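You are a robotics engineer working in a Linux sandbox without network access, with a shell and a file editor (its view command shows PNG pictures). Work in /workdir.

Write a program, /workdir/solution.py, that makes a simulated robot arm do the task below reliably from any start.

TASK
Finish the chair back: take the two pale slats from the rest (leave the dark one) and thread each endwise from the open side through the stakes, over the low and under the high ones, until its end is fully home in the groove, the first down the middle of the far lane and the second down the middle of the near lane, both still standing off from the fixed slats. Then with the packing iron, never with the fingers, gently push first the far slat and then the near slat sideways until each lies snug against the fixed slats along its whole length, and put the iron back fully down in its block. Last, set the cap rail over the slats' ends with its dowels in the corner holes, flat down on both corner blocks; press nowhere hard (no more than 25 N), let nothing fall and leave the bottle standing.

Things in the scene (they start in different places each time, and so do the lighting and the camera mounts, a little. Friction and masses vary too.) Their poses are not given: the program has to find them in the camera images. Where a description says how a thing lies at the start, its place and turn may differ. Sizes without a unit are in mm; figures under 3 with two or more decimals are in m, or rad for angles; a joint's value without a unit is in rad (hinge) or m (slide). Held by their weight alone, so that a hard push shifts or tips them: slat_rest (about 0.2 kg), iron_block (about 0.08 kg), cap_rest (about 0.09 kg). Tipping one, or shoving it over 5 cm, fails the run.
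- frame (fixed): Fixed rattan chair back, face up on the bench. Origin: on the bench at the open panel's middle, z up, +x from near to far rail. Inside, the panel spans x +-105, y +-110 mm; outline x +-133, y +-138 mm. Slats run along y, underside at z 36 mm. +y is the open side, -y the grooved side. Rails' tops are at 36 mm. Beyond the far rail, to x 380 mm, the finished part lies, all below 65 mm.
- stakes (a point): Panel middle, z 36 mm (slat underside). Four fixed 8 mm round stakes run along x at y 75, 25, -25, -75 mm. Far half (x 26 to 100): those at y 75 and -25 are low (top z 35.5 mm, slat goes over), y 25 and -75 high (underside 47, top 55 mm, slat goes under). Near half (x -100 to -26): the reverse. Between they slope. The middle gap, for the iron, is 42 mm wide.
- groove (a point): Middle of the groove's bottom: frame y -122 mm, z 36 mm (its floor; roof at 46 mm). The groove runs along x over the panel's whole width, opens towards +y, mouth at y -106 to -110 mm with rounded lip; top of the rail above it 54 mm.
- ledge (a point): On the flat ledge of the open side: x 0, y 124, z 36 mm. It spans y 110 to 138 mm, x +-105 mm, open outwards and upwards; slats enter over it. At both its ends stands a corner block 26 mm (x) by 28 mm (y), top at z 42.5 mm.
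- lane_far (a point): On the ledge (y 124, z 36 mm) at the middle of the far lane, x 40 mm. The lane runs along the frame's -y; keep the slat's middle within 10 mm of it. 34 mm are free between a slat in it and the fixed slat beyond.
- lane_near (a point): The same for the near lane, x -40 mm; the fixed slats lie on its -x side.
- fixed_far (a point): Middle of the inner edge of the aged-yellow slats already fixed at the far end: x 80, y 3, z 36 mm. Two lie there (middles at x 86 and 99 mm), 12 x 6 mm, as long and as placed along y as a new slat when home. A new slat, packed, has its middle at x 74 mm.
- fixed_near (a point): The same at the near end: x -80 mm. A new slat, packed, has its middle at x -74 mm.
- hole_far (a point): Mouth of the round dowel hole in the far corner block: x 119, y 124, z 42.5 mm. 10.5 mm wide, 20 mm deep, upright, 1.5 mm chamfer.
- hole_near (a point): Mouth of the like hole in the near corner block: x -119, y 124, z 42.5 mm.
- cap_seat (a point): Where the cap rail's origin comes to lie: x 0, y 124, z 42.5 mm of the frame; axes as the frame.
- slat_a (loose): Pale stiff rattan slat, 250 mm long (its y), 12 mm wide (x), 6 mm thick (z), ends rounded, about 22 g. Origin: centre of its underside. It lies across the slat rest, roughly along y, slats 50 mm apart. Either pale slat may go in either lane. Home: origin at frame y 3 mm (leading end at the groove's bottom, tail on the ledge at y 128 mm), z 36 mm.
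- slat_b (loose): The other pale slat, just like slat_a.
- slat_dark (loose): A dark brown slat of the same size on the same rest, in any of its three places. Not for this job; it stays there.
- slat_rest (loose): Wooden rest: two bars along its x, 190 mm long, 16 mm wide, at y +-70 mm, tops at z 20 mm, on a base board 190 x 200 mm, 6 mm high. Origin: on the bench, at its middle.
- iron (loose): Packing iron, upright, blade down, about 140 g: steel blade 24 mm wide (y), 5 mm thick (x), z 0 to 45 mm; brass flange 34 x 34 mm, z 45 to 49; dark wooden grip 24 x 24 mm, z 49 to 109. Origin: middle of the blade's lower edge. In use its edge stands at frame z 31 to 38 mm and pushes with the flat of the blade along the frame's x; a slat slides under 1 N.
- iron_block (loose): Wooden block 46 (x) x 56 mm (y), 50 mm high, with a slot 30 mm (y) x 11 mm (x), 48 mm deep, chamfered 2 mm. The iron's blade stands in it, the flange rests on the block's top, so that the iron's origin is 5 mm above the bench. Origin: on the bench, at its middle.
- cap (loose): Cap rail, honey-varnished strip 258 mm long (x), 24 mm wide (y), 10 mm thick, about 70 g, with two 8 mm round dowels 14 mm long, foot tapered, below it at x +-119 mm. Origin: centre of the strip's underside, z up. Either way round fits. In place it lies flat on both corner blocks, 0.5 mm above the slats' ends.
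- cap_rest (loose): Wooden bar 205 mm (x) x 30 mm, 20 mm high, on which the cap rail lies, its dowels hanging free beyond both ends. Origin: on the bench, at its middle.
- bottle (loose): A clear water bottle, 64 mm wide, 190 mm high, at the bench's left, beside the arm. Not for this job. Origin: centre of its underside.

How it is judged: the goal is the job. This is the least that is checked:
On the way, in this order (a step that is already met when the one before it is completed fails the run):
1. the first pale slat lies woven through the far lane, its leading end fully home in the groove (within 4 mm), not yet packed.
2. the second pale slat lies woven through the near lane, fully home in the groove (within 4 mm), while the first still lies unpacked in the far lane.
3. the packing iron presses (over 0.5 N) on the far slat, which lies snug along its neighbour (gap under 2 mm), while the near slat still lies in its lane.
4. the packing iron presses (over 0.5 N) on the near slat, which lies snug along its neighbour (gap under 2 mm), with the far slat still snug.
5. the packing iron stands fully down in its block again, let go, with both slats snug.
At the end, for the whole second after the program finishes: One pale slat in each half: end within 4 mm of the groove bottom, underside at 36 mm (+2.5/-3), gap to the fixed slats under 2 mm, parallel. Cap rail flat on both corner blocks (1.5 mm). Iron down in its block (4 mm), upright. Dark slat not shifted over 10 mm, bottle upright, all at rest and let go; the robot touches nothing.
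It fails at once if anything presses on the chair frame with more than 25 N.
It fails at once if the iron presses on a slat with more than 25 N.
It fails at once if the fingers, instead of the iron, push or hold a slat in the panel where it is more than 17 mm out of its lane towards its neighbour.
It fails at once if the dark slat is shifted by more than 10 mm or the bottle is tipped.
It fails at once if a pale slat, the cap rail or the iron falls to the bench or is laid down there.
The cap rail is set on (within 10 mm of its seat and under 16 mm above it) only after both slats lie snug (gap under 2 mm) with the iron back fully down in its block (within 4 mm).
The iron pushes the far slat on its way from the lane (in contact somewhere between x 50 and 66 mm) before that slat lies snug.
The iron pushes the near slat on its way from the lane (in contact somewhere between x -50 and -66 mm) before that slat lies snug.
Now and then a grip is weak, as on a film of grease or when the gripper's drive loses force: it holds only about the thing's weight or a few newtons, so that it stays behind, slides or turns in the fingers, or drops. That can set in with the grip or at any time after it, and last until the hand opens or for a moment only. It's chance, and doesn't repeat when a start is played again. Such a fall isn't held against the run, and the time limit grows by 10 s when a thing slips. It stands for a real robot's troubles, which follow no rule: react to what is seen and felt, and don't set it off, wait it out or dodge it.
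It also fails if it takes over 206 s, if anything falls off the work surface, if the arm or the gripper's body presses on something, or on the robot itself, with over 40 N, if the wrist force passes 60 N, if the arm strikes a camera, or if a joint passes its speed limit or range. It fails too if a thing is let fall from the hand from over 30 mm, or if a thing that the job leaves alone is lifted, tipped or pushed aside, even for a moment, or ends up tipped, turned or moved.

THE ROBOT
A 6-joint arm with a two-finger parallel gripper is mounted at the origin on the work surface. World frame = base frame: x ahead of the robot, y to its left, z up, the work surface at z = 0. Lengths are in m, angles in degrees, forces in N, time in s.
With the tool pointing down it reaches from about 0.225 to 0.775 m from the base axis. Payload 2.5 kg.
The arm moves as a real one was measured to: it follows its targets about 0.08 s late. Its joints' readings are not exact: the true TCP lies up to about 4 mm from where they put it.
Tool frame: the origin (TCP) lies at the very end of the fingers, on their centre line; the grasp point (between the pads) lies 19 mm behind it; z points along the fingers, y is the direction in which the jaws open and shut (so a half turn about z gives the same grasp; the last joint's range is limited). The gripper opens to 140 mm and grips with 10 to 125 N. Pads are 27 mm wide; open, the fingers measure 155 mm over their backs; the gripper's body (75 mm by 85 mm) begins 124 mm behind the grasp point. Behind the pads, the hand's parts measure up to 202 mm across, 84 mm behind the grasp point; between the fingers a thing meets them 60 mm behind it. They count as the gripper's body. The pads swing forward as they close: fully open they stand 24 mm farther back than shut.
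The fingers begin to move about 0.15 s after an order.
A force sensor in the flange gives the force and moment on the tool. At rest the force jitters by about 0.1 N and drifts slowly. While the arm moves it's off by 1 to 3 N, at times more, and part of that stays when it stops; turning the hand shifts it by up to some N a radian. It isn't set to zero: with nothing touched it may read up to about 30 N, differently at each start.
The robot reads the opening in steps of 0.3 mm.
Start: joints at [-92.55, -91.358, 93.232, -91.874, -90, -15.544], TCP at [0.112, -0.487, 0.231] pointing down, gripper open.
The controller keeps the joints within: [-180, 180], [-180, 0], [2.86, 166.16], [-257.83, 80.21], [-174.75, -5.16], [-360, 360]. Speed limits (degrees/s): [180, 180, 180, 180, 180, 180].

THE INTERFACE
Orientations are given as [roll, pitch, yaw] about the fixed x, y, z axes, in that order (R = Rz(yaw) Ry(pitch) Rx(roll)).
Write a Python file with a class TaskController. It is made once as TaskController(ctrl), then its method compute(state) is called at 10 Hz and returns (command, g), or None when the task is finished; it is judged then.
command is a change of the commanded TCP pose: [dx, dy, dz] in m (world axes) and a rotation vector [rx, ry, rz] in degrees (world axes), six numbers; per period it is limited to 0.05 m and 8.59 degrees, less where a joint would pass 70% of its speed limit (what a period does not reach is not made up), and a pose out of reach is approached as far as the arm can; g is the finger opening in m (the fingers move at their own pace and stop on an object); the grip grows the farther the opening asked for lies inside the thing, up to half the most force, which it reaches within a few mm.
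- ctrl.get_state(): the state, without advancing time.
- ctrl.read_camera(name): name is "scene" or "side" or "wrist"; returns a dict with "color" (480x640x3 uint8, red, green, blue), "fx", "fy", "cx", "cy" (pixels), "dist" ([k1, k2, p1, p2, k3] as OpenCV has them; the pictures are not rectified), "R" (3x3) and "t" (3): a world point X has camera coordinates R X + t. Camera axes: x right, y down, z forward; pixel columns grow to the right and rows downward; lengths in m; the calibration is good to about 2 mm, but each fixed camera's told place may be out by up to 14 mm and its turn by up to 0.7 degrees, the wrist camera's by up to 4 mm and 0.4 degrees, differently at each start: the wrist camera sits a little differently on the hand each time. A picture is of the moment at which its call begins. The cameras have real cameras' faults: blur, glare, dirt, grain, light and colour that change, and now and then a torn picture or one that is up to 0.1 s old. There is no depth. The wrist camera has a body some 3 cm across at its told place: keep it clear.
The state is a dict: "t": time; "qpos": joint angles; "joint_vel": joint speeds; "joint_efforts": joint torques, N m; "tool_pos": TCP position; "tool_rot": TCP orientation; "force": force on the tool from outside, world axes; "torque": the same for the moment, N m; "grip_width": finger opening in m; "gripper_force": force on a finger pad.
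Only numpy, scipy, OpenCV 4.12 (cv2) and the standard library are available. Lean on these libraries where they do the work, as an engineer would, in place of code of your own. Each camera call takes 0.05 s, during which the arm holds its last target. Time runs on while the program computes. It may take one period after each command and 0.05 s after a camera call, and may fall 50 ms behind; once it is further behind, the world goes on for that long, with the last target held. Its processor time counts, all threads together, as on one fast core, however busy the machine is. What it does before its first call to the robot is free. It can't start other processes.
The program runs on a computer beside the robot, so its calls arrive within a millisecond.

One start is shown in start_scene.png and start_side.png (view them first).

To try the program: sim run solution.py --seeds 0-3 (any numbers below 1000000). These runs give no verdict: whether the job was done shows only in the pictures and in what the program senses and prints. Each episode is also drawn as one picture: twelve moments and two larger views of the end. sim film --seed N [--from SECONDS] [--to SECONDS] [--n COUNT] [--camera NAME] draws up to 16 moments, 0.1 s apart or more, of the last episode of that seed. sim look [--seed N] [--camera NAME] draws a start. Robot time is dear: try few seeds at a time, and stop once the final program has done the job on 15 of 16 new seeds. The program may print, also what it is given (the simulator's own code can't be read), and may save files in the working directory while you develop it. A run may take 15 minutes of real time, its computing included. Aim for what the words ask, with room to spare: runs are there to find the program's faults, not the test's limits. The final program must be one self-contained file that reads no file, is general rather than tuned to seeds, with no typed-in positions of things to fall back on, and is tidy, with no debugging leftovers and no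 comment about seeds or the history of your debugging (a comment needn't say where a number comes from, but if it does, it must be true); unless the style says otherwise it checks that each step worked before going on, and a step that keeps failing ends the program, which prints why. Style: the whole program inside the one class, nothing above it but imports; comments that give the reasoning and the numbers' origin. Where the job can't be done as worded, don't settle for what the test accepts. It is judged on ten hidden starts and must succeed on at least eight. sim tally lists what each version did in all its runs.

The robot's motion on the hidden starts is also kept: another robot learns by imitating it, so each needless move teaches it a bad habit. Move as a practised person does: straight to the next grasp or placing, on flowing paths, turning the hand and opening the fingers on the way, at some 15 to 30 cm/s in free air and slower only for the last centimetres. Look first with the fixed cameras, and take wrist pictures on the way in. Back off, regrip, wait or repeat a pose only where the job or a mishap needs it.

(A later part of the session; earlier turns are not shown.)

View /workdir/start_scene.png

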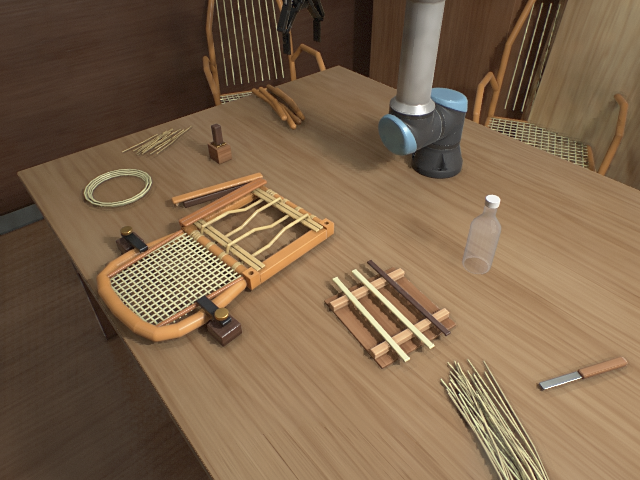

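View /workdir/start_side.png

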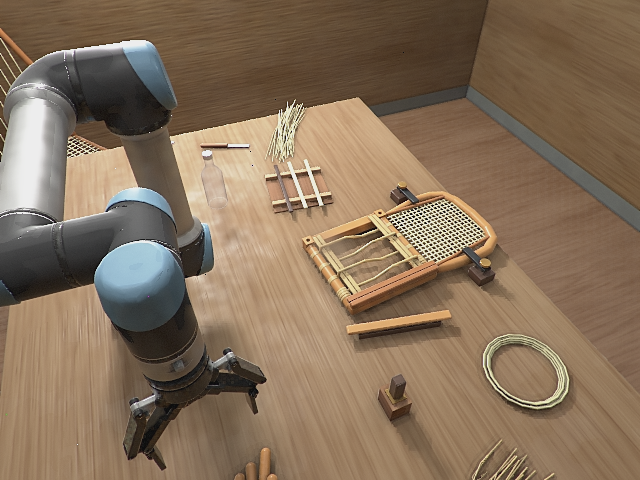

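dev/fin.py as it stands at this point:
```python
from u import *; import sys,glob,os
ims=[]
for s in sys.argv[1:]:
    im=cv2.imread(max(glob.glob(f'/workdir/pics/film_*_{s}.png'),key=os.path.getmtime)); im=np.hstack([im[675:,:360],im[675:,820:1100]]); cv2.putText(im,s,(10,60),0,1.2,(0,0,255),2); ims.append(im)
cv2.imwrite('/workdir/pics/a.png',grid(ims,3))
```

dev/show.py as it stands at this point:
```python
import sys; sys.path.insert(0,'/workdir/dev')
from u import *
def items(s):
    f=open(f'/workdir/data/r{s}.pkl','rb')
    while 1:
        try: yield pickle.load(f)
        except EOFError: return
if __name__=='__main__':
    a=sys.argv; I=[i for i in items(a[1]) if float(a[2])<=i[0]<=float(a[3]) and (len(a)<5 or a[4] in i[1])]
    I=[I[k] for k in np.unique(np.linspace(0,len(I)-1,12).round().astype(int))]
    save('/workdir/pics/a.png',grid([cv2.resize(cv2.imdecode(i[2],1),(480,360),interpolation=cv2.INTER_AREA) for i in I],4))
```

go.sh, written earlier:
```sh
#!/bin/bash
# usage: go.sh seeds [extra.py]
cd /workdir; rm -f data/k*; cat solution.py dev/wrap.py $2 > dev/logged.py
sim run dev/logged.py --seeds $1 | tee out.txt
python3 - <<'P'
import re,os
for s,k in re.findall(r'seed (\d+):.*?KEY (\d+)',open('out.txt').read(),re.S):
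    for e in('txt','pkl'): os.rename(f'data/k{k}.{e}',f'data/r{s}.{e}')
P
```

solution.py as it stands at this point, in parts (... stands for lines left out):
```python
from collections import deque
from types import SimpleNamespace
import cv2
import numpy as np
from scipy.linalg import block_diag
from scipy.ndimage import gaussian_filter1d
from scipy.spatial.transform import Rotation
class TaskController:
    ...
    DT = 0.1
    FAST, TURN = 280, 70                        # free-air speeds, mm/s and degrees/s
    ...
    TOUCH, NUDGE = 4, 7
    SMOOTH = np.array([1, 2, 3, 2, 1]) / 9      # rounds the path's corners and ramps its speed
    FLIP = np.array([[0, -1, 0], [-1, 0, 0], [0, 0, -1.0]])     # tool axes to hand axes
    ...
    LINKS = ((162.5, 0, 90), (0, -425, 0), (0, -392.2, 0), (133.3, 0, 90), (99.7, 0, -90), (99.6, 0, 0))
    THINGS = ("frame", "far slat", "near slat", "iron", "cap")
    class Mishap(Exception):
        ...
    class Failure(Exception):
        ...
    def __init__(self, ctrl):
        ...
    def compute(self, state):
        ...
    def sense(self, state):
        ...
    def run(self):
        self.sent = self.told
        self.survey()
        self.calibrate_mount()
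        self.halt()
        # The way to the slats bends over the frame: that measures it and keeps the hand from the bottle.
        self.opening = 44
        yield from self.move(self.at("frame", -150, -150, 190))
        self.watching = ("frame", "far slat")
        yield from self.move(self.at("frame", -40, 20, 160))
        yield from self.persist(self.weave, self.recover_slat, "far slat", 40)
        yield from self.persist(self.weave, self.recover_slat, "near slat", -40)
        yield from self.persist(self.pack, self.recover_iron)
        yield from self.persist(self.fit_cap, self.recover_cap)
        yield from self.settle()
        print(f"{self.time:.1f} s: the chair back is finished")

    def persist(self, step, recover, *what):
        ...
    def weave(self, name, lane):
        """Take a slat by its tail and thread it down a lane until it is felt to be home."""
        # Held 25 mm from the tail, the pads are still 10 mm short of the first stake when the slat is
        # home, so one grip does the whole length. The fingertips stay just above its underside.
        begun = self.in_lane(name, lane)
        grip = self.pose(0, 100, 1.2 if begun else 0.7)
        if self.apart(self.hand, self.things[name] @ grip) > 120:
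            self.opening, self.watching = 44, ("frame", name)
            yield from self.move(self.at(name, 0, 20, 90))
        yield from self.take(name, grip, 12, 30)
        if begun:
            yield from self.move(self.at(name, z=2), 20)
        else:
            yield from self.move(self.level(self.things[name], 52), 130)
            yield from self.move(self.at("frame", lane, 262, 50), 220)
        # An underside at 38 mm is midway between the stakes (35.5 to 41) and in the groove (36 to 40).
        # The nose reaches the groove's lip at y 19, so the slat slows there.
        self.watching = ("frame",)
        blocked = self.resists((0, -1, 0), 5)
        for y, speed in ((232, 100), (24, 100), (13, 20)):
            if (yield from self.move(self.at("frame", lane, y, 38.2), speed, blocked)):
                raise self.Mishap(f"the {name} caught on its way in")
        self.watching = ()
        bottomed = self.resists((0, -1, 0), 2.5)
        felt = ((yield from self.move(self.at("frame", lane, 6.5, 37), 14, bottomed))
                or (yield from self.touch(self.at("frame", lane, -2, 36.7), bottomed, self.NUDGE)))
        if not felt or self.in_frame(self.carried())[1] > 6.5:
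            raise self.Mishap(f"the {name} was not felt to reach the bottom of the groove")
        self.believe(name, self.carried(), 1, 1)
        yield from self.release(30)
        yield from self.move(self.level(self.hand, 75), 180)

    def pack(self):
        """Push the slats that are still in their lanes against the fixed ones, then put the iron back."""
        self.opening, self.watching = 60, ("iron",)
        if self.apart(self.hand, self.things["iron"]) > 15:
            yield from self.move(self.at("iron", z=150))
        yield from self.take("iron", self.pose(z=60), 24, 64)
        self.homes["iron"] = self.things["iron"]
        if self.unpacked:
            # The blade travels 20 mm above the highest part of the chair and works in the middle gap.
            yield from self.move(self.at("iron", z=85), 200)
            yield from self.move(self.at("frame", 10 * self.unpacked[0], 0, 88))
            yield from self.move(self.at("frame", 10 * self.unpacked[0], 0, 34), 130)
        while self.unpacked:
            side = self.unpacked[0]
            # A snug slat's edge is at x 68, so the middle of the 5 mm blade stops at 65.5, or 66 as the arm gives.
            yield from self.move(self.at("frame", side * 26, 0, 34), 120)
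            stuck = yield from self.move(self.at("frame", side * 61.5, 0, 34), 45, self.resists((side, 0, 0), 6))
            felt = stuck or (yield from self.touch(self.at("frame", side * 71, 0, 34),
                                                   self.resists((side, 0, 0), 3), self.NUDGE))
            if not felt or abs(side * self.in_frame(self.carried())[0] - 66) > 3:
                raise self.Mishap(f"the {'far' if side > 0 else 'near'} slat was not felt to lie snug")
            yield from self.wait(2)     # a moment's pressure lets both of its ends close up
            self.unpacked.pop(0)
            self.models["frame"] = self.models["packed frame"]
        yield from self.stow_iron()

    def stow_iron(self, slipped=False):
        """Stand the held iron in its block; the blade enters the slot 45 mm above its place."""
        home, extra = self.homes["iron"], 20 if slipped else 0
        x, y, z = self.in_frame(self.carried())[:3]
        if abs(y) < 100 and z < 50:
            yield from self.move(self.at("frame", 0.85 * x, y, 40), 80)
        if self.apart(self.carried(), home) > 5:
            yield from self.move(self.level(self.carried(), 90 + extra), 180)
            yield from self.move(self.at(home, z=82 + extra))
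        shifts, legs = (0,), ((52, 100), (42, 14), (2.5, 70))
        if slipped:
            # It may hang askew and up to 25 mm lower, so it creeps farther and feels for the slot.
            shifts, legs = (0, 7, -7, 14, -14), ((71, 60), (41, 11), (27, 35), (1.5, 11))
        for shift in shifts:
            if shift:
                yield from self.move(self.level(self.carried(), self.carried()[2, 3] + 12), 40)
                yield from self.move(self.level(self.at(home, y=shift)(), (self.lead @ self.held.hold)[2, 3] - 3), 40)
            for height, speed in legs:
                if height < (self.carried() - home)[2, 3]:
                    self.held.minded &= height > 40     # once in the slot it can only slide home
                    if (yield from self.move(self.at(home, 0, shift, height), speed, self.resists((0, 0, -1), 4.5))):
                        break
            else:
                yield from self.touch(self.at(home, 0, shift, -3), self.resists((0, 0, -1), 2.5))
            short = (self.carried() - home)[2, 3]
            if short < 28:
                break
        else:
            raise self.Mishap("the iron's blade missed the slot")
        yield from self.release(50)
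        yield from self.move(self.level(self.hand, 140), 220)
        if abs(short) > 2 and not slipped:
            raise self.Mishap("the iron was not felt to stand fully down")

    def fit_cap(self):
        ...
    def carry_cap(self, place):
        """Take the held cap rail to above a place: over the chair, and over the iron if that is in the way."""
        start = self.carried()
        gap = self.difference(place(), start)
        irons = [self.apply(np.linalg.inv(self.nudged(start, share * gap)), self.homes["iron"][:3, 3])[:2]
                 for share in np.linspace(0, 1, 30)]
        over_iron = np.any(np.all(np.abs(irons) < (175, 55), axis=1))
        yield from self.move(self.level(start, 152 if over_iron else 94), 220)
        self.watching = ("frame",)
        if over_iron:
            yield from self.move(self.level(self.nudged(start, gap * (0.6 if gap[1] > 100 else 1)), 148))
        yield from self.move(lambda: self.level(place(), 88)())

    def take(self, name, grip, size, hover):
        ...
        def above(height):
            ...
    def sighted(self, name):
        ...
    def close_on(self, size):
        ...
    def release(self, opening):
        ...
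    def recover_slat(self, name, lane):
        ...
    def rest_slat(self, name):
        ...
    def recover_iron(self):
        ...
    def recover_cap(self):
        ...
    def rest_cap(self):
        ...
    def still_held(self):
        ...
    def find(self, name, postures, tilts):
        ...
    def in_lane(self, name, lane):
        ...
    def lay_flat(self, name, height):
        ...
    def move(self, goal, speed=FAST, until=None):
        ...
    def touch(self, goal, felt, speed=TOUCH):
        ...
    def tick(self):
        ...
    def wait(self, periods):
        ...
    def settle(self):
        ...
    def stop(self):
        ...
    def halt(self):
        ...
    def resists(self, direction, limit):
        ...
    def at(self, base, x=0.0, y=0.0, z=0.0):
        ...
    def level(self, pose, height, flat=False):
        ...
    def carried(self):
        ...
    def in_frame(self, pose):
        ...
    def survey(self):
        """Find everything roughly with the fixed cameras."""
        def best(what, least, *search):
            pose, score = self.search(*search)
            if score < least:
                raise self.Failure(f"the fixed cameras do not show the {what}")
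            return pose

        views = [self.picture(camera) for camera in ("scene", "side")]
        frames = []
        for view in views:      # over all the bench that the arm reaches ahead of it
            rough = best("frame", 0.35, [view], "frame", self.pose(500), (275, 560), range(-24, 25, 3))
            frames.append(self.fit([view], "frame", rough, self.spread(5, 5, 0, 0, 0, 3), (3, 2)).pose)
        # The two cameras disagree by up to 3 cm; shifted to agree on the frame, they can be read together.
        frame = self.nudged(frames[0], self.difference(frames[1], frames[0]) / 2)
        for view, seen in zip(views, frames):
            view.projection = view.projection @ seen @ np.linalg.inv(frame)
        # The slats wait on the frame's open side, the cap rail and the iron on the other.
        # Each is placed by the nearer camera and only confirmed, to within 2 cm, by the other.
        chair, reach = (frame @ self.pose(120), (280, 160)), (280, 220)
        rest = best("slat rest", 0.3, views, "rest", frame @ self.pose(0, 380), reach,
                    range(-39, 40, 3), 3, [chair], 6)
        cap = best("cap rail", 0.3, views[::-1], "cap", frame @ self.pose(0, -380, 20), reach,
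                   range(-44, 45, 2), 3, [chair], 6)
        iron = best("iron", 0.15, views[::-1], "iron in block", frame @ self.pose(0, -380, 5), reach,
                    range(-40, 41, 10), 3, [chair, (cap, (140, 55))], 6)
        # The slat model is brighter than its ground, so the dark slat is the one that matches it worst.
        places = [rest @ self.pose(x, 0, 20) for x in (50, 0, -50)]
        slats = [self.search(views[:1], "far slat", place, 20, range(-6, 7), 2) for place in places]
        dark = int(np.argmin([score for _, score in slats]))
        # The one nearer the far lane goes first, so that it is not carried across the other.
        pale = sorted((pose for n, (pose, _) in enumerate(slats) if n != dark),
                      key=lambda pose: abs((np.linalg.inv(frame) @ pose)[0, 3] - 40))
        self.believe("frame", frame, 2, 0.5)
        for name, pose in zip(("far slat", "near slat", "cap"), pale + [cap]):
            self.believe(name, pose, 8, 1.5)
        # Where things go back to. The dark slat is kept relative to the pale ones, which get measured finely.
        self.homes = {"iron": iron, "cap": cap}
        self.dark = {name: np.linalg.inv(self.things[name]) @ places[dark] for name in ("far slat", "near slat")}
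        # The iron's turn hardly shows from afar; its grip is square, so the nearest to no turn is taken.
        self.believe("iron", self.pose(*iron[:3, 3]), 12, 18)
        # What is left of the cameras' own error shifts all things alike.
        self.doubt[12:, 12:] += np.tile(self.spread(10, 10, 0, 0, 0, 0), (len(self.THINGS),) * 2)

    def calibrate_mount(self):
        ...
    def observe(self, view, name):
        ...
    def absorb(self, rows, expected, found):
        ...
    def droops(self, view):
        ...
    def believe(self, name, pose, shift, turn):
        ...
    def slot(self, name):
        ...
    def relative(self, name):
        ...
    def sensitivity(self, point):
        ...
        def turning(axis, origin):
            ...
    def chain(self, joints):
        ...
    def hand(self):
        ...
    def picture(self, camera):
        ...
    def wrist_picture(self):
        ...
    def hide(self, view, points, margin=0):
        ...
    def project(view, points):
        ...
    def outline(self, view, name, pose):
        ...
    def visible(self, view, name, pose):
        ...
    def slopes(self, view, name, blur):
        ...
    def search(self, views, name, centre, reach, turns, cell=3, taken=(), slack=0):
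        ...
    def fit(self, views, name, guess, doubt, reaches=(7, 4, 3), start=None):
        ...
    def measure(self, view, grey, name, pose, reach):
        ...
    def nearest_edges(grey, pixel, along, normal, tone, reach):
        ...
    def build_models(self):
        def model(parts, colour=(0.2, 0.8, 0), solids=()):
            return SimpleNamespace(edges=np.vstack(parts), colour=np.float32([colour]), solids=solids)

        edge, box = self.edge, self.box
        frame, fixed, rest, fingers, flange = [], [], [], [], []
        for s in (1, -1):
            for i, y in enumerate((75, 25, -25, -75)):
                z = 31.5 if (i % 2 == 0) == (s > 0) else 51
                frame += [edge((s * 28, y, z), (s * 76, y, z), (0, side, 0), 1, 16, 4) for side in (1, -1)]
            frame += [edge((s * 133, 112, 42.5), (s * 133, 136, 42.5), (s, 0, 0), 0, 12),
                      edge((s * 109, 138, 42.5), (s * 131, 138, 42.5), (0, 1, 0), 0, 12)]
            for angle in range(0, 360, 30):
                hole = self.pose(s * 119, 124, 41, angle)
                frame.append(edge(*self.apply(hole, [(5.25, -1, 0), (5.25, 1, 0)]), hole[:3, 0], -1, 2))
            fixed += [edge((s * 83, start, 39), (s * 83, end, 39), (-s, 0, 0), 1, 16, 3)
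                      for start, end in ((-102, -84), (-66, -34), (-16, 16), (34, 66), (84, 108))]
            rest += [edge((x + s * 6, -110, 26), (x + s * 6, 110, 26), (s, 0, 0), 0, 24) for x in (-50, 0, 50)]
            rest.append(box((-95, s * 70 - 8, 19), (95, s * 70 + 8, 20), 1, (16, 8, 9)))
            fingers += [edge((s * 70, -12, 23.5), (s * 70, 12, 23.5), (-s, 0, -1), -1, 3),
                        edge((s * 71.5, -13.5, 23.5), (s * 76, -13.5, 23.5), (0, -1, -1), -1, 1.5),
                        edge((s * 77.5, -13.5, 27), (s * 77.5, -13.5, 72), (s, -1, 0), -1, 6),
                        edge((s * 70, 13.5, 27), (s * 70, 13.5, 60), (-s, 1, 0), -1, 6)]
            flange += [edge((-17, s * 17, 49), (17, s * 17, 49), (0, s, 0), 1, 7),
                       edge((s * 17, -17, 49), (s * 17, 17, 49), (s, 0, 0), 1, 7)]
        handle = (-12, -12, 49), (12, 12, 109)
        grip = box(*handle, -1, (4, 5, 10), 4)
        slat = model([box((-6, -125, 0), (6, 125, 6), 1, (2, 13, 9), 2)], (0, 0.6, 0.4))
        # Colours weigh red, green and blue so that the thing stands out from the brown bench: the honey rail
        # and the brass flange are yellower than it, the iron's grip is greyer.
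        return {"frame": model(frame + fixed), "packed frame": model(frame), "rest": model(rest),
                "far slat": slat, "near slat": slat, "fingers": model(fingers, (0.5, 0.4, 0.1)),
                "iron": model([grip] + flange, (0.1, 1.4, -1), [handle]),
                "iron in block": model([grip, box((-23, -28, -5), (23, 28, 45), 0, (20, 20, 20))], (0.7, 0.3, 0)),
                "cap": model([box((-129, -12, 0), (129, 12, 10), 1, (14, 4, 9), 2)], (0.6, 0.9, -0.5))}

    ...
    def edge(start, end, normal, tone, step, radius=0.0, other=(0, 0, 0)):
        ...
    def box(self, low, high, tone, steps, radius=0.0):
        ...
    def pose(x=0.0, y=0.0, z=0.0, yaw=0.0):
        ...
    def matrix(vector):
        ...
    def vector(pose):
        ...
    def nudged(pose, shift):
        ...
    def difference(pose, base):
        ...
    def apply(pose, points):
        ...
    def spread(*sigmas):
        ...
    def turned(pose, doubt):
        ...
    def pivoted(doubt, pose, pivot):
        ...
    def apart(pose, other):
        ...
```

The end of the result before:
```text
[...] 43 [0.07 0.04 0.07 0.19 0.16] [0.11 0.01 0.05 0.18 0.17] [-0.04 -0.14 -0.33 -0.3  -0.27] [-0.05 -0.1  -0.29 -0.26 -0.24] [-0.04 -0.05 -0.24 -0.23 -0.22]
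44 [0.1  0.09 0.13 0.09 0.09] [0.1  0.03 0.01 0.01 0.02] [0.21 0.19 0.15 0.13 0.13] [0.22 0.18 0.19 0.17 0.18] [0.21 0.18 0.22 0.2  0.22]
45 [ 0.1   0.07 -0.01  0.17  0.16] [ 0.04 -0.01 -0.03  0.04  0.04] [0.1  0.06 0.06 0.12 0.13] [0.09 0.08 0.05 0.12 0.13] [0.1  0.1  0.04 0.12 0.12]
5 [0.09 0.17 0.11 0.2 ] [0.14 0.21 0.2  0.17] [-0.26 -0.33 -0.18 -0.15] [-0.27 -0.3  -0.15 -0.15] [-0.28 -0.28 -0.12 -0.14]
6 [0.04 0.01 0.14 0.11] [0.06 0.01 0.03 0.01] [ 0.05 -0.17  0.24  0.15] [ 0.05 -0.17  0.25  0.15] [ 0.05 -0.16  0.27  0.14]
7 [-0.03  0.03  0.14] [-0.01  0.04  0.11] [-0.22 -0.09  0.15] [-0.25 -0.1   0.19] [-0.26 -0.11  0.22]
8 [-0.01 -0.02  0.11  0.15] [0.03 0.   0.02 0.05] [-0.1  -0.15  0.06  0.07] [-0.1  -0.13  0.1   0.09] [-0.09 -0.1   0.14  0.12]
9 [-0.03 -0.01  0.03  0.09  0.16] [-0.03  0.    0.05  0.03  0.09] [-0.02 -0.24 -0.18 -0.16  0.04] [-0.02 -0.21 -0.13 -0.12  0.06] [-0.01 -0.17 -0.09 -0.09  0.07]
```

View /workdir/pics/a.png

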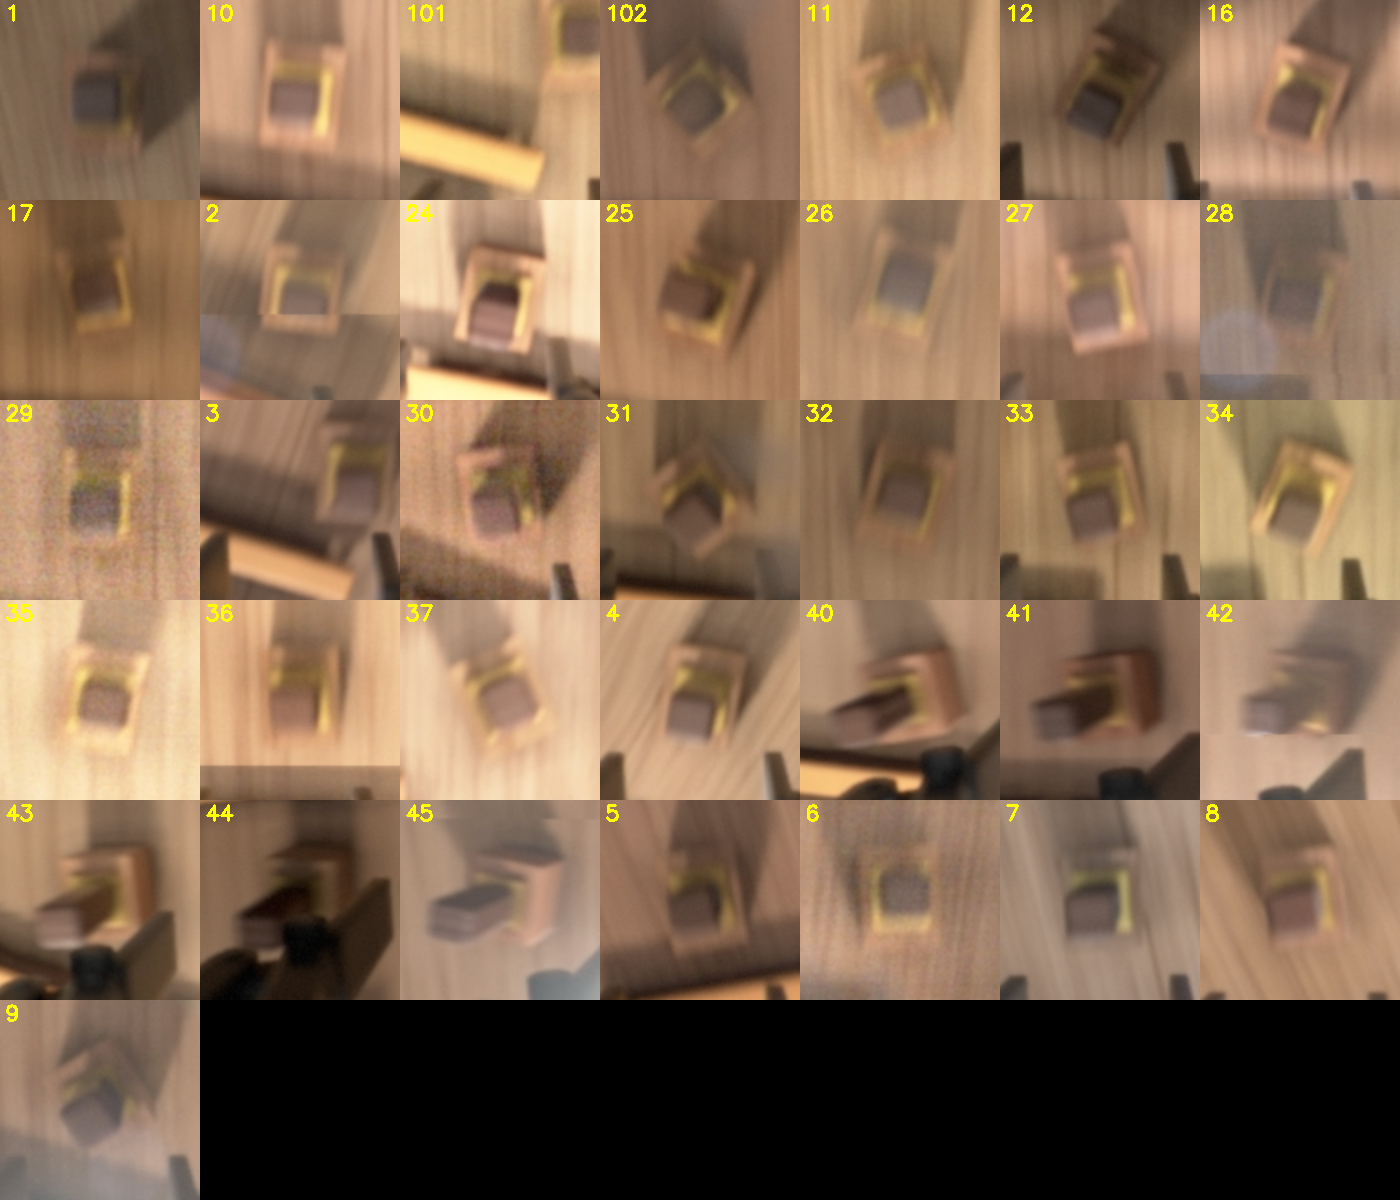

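```bash
cd /workdir; python3 - <<'P'
s=open('solution.py').read()
def r(a,b):
    global s
    assert s.count(a)==1,a
    s=s.replace(a,b)
r('''        # The iron's turn hardly shows from afar; its grip is square, so the nearest to no turn is taken.
        self.believe("iron", self.pose(*iron[:3, 3]), 12, 18)
''','''        self.believe("iron", iron, 12, 14)      # its turn hardly shows from afar
''')
r('''            yield from self.move(self.at("iron", z=150))
''','''            yield from self.move(self.at("iron", z=150))
            # Grip and flange are square: near the diagonal only the oblong block tells how the blade stands.
            iron = self.things["iron"]
            if abs(self.vector(iron)[5]) > 35:
                view = self.wrist_picture()
                self.things["iron"] = max((iron, iron @ self.quarter_turn(iron)),
                                          key=lambda pose: self.search([view], "block", pose, 1.5, [0], 0.7)[1])
''')
r('''            if not felt or abs(side * self.in_frame(self.carried())[0] - 66) > 3:
''','''            reached = side * self.in_frame(self.carried())[0]
            if side > 0 and abs(reached - 57) < 2.5:    # where the 24 mm blade stops if it stands edge-on
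                turn = self.quarter_turn(self.homes["iron"])
                self.homes["iron"], self.held.hold = self.homes["iron"] @ turn, self.held.hold @ turn
                raise self.Mishap("the iron was taken a quarter turn out")
            if not felt or abs(reached - 66) > 3:
''')
r('''    def stow_iron(self''','''    def quarter_turn(self, pose):
        """The quarter turn that takes a pose back past straight ahead."""
        return self.pose(yaw=np.copysign(90, -self.vector(pose)[5]))

    def stow_iron(self''')
r("frame, fixed, rest, fingers, flange = [], [], [], [], []","frame, fixed, rest, fingers, flange, block = [], [], [], [], [], []")
r('''        handle = (-12''','''            block += [edge((-23, s * 28, 45), (23, s * 28, 45), (0, s, 0), 0, 6),
                      edge((s * 23, -28, 45), (s * 23, 28, 45), (s, 0, 0), 0, 6)]
        handle = (-12''')
r('''(0.1, 1.4, -1), [handle]),
''','''(0.1, 1.4, -1), [handle]), "block": model(block, solids=[handle]),
''')
r('''        for y, speed in ((232, 100), (24, 100), (13, 20)):
            if (yield from self.move(self.at("frame", lane, y, 38.2), speed, blocked)):
                raise self.Mishap(f"the {name} caught on its way in")
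        self.watching = ()
        bottomed = self.resists((0, -1, 0), 2.5)
        felt = ((yield from self.move(self.at("frame", lane, 6.5, 37), 14, bottomed))
                or (yield from self.touch(self.at("frame", lane, -2, 36.7), bottomed, self.NUDGE)))
''','''        for y, z, speed in ((232, 38.2, 100), (24, 38.2, 100), (13, 38.2, 20), (6.5, 37, 14)):
            self.watching = ("frame",) if y > 10 else ()
            if (yield from self.move(self.at("frame", lane, y, z), speed, blocked)):
                raise self.Mishap(f"the {name} caught on its way in")
        felt = yield from self.touch(self.at("frame", lane, -2, 36.7), self.resists((0, -1, 0), 2.5), self.NUDGE)
''')
r('''        self.watching = ("frame",)
        blocked =''','''        blocked =''')
open('solution.py','w').write(s)
P
awk 'length>120' solution.py; cd dev
cat > f4.py <<'P'
_sv=TaskController.survey
def _s(s):
    _sv(s); s.things['iron']=s.things['iron']@s.pose(yaw=-90)
TaskController.survey=_s
P
./go.sh 102 dev/f4.py | grep -v -E "KEY|printed|drawn"; ./go.sh 37 dev/f4.py | grep -v -E "KEY|printed|drawn"; grep -h "search block" ../data/r102.txt ../data/r37.txt; python3 fin.py 100 103 104 105 106 107 102 37
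```

View /workdir/pics/a.png

```text
seed 102: ran (51.26 s, 0.56 s of it while the program computed)
  peaks (forces smoothed over 0.04 s; joint_speed as a share of its limit): {'wrist_N': 6.94, 'joint_speed': 0.42}
      rel far slat [39.98  3.76 36.81  0.03  0.    0.01]
    15.9 s: the grip on the near slat gave way
      rel near slat [-75.64 335.46  20.42  -0.01   0.01  -3.19]
      rel near slat [-40.02   2.61  36.7    0.07   0.     0.01]
      rel iron [-107.51 -264.15    4.94    0.      0.02   44.  ]
      rel cap [ -0.03 124.    42.09  -0.    -0.     0.  ]
    50.0 s: the chair back is finished
    offsets [ 0.03  0.35 -0.12 -0.44  0.06  1.62] mount [ 0.05  1.49  4.87  0.06 -0.07 -0.21]
1 run
seed 37: ran (48.78 s, 0.53 s of it while the program computed)
  peaks (forces smoothed over 0.04 s; joint_speed as a share of its limit): {'wrist_N': 8.28, 'joint_speed': 0.39}
      rel far slat [39.97  4.   36.69  0.06  0.01  0.01]
      rel near slat [-40.02   3.18  36.7    0.05   0.01   0.01]
      rel iron [-196.38 -181.19    5.03    0.      0.01   23.02]
      rel cap [ -0.01 123.99  42.16  -0.01  -0.01   0.  ]
    47.5 s: the chair back is finished
    offsets [ 0.01  0.48 -0.26 -0.43  0.07  1.52] mount [-0.49 -0.84  3.95  0.19 -0.16 -0.1 ]
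1 run
 25.86 search block 0.17 [ 464.26 -293.28    5.     -0.      0.    -46.85]
 25.86 search block 0.23 [ 464.96 -295.38    5.      0.      0.     43.15]
 24.73 search block 0.18 [ 410.3  -322.11    5.     -0.     -0.    -57.39]
 24.73 search block 0.23 [ 407.5  -319.31    5.     -0.      0.     32.61]
```

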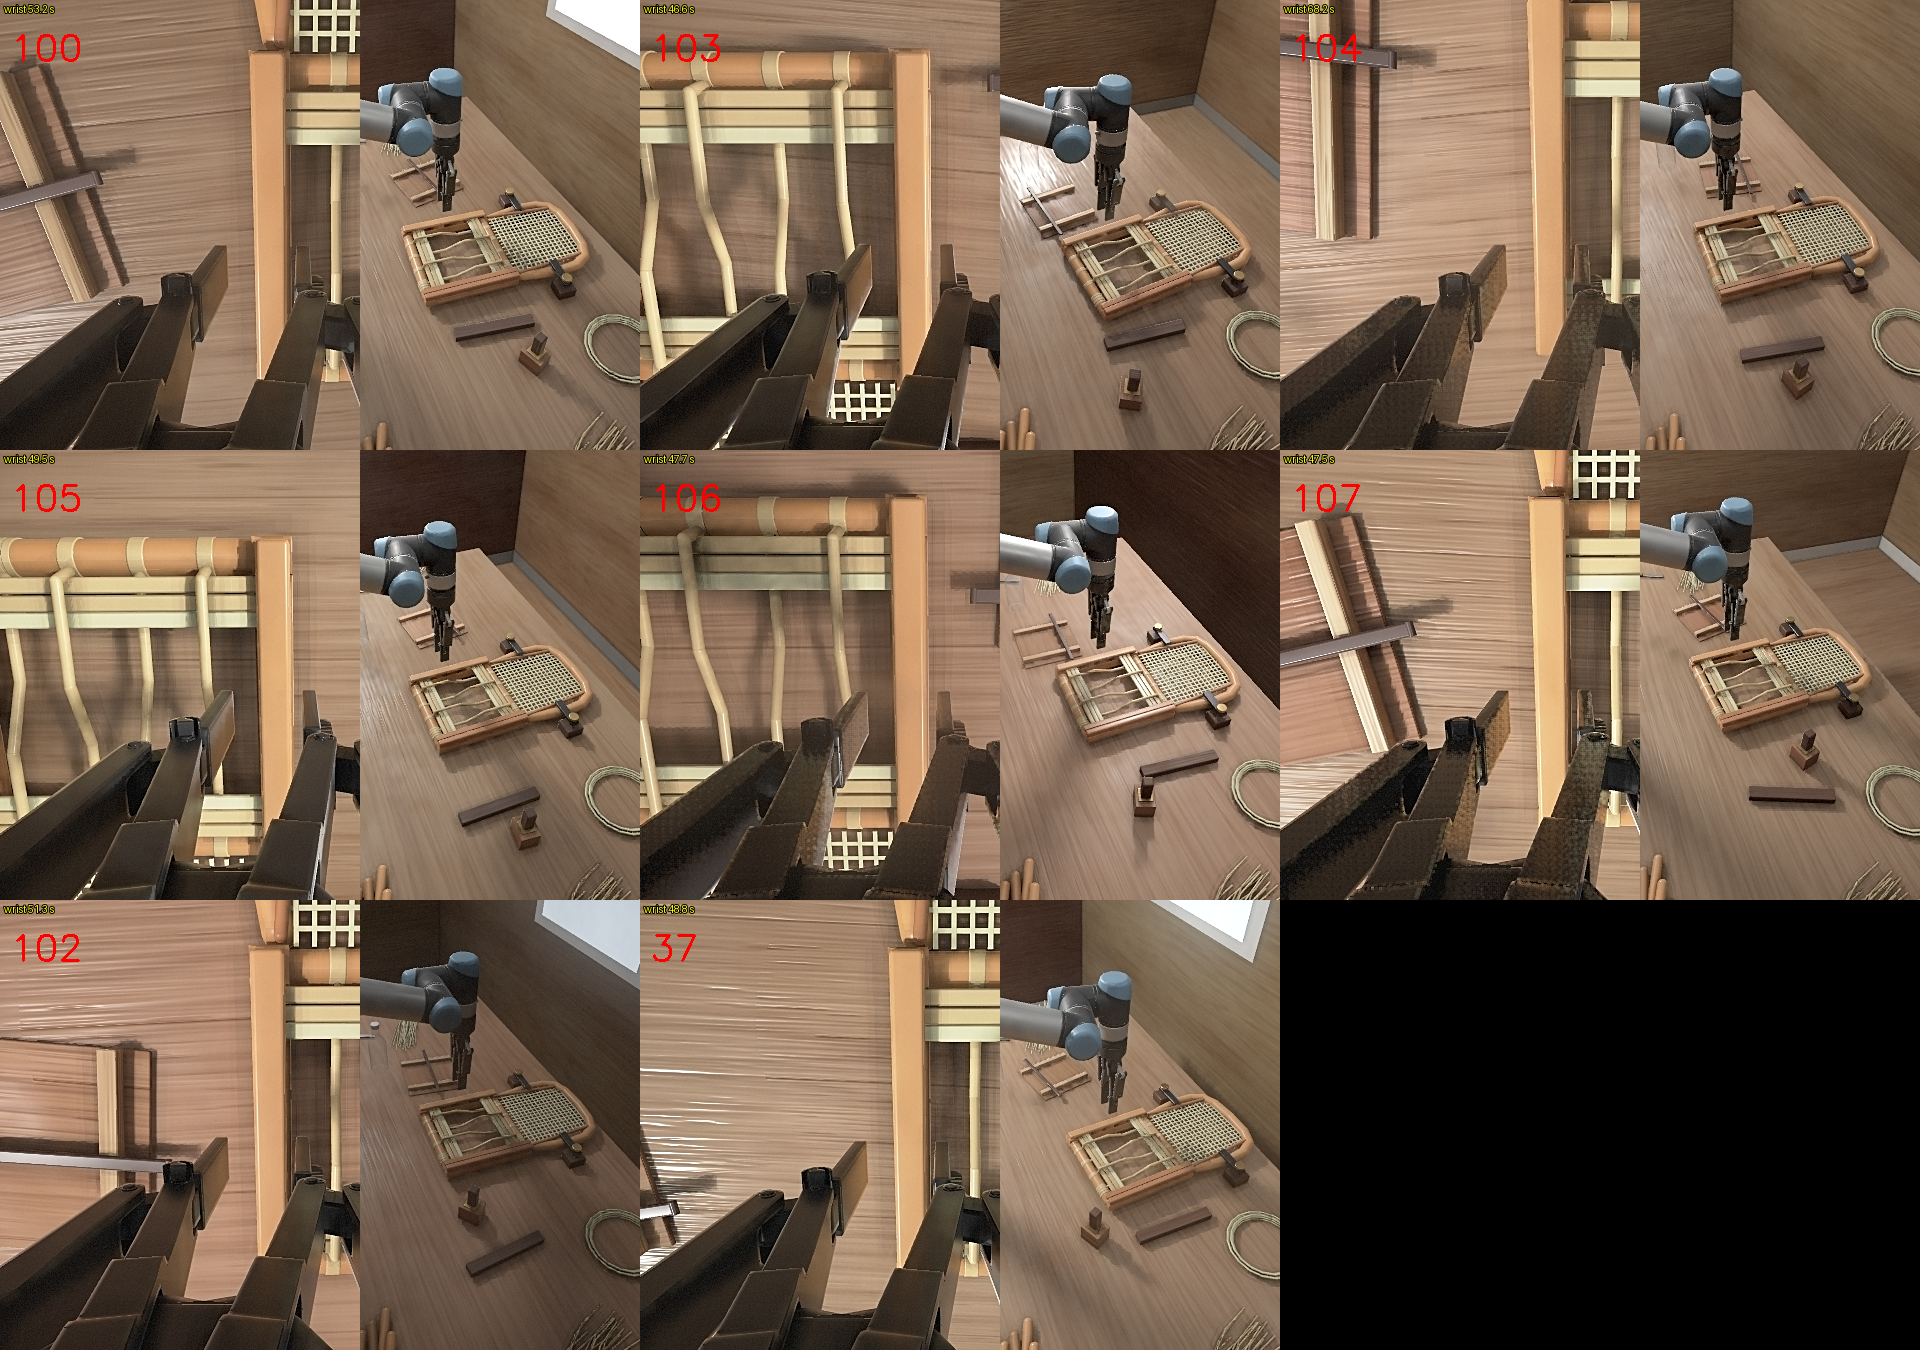

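```bash
cd /workdir; grep -h "obs iron" data/r37.txt | head; python3 - <<'P'
s=open('solution.py').read()
def r(a,b):
    global s
    assert s.count(a)==1,a
    s=s.replace(a,b)
r('''            iron = self.things["iron"]
            if abs(self.vector(iron)[5]) > 35:
                view = self.wrist_picture()
''','''            if abs(self.vector(self.things["iron"])[5]) > 35 and (yield from self.sighted("iron")):
                iron, view = self.things["iron"], self.wrist_picture()
''')
r('''        self.survey()
        self.calibrate_mount()
''','''        try:
            self.survey()
        except self.Failure:    # a picture may have been torn
            self.survey()
        self.calibrate_mount()
''')
open('solution.py','w').write(s)
P
cd dev; python3 show.py 37 22 27
```

View /workdir/pics/a.png

```text
 25.08 obs iron ok  sup 0.76 n 28 shift [-1.1   3.27  1.24  1.8   0.35 -6.5 ] pose [ 407.8  -317.44    6.24   26.1 ]
 25.43 obs iron ok  sup 0.71 n 27 shift [-1.53 -0.05 -1.    0.6   1.06  0.87] pose [ 406.66 -319.7     4.     26.99]
 25.78 obs iron ok  sup 0.68 n 25 shift [-0.64  1.48  0.03  0.94  0.67 -0.46] pose [ 407.34 -318.95    5.03   25.97]
 26.13 obs iron ok  sup 0.69 n 25 shift [-0.1   0.8  -0.55  0.59  0.21 -0.92] pose [ 408.09 -319.34    4.44   25.34]
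 26.48 obs iron ok  sup 0.65 n 24 shift [-0.73  1.19 -1.42  1.05  0.46 -0.54] pose [ 407.62 -318.85    3.57   25.53]
 27.53 obs iron BAD sup 0.52 n 15 shift [ 0.37  1.3  -2.4   1.03 -0.29 -0.13] pose [ 408.63 -318.83    2.6    25.54]
```

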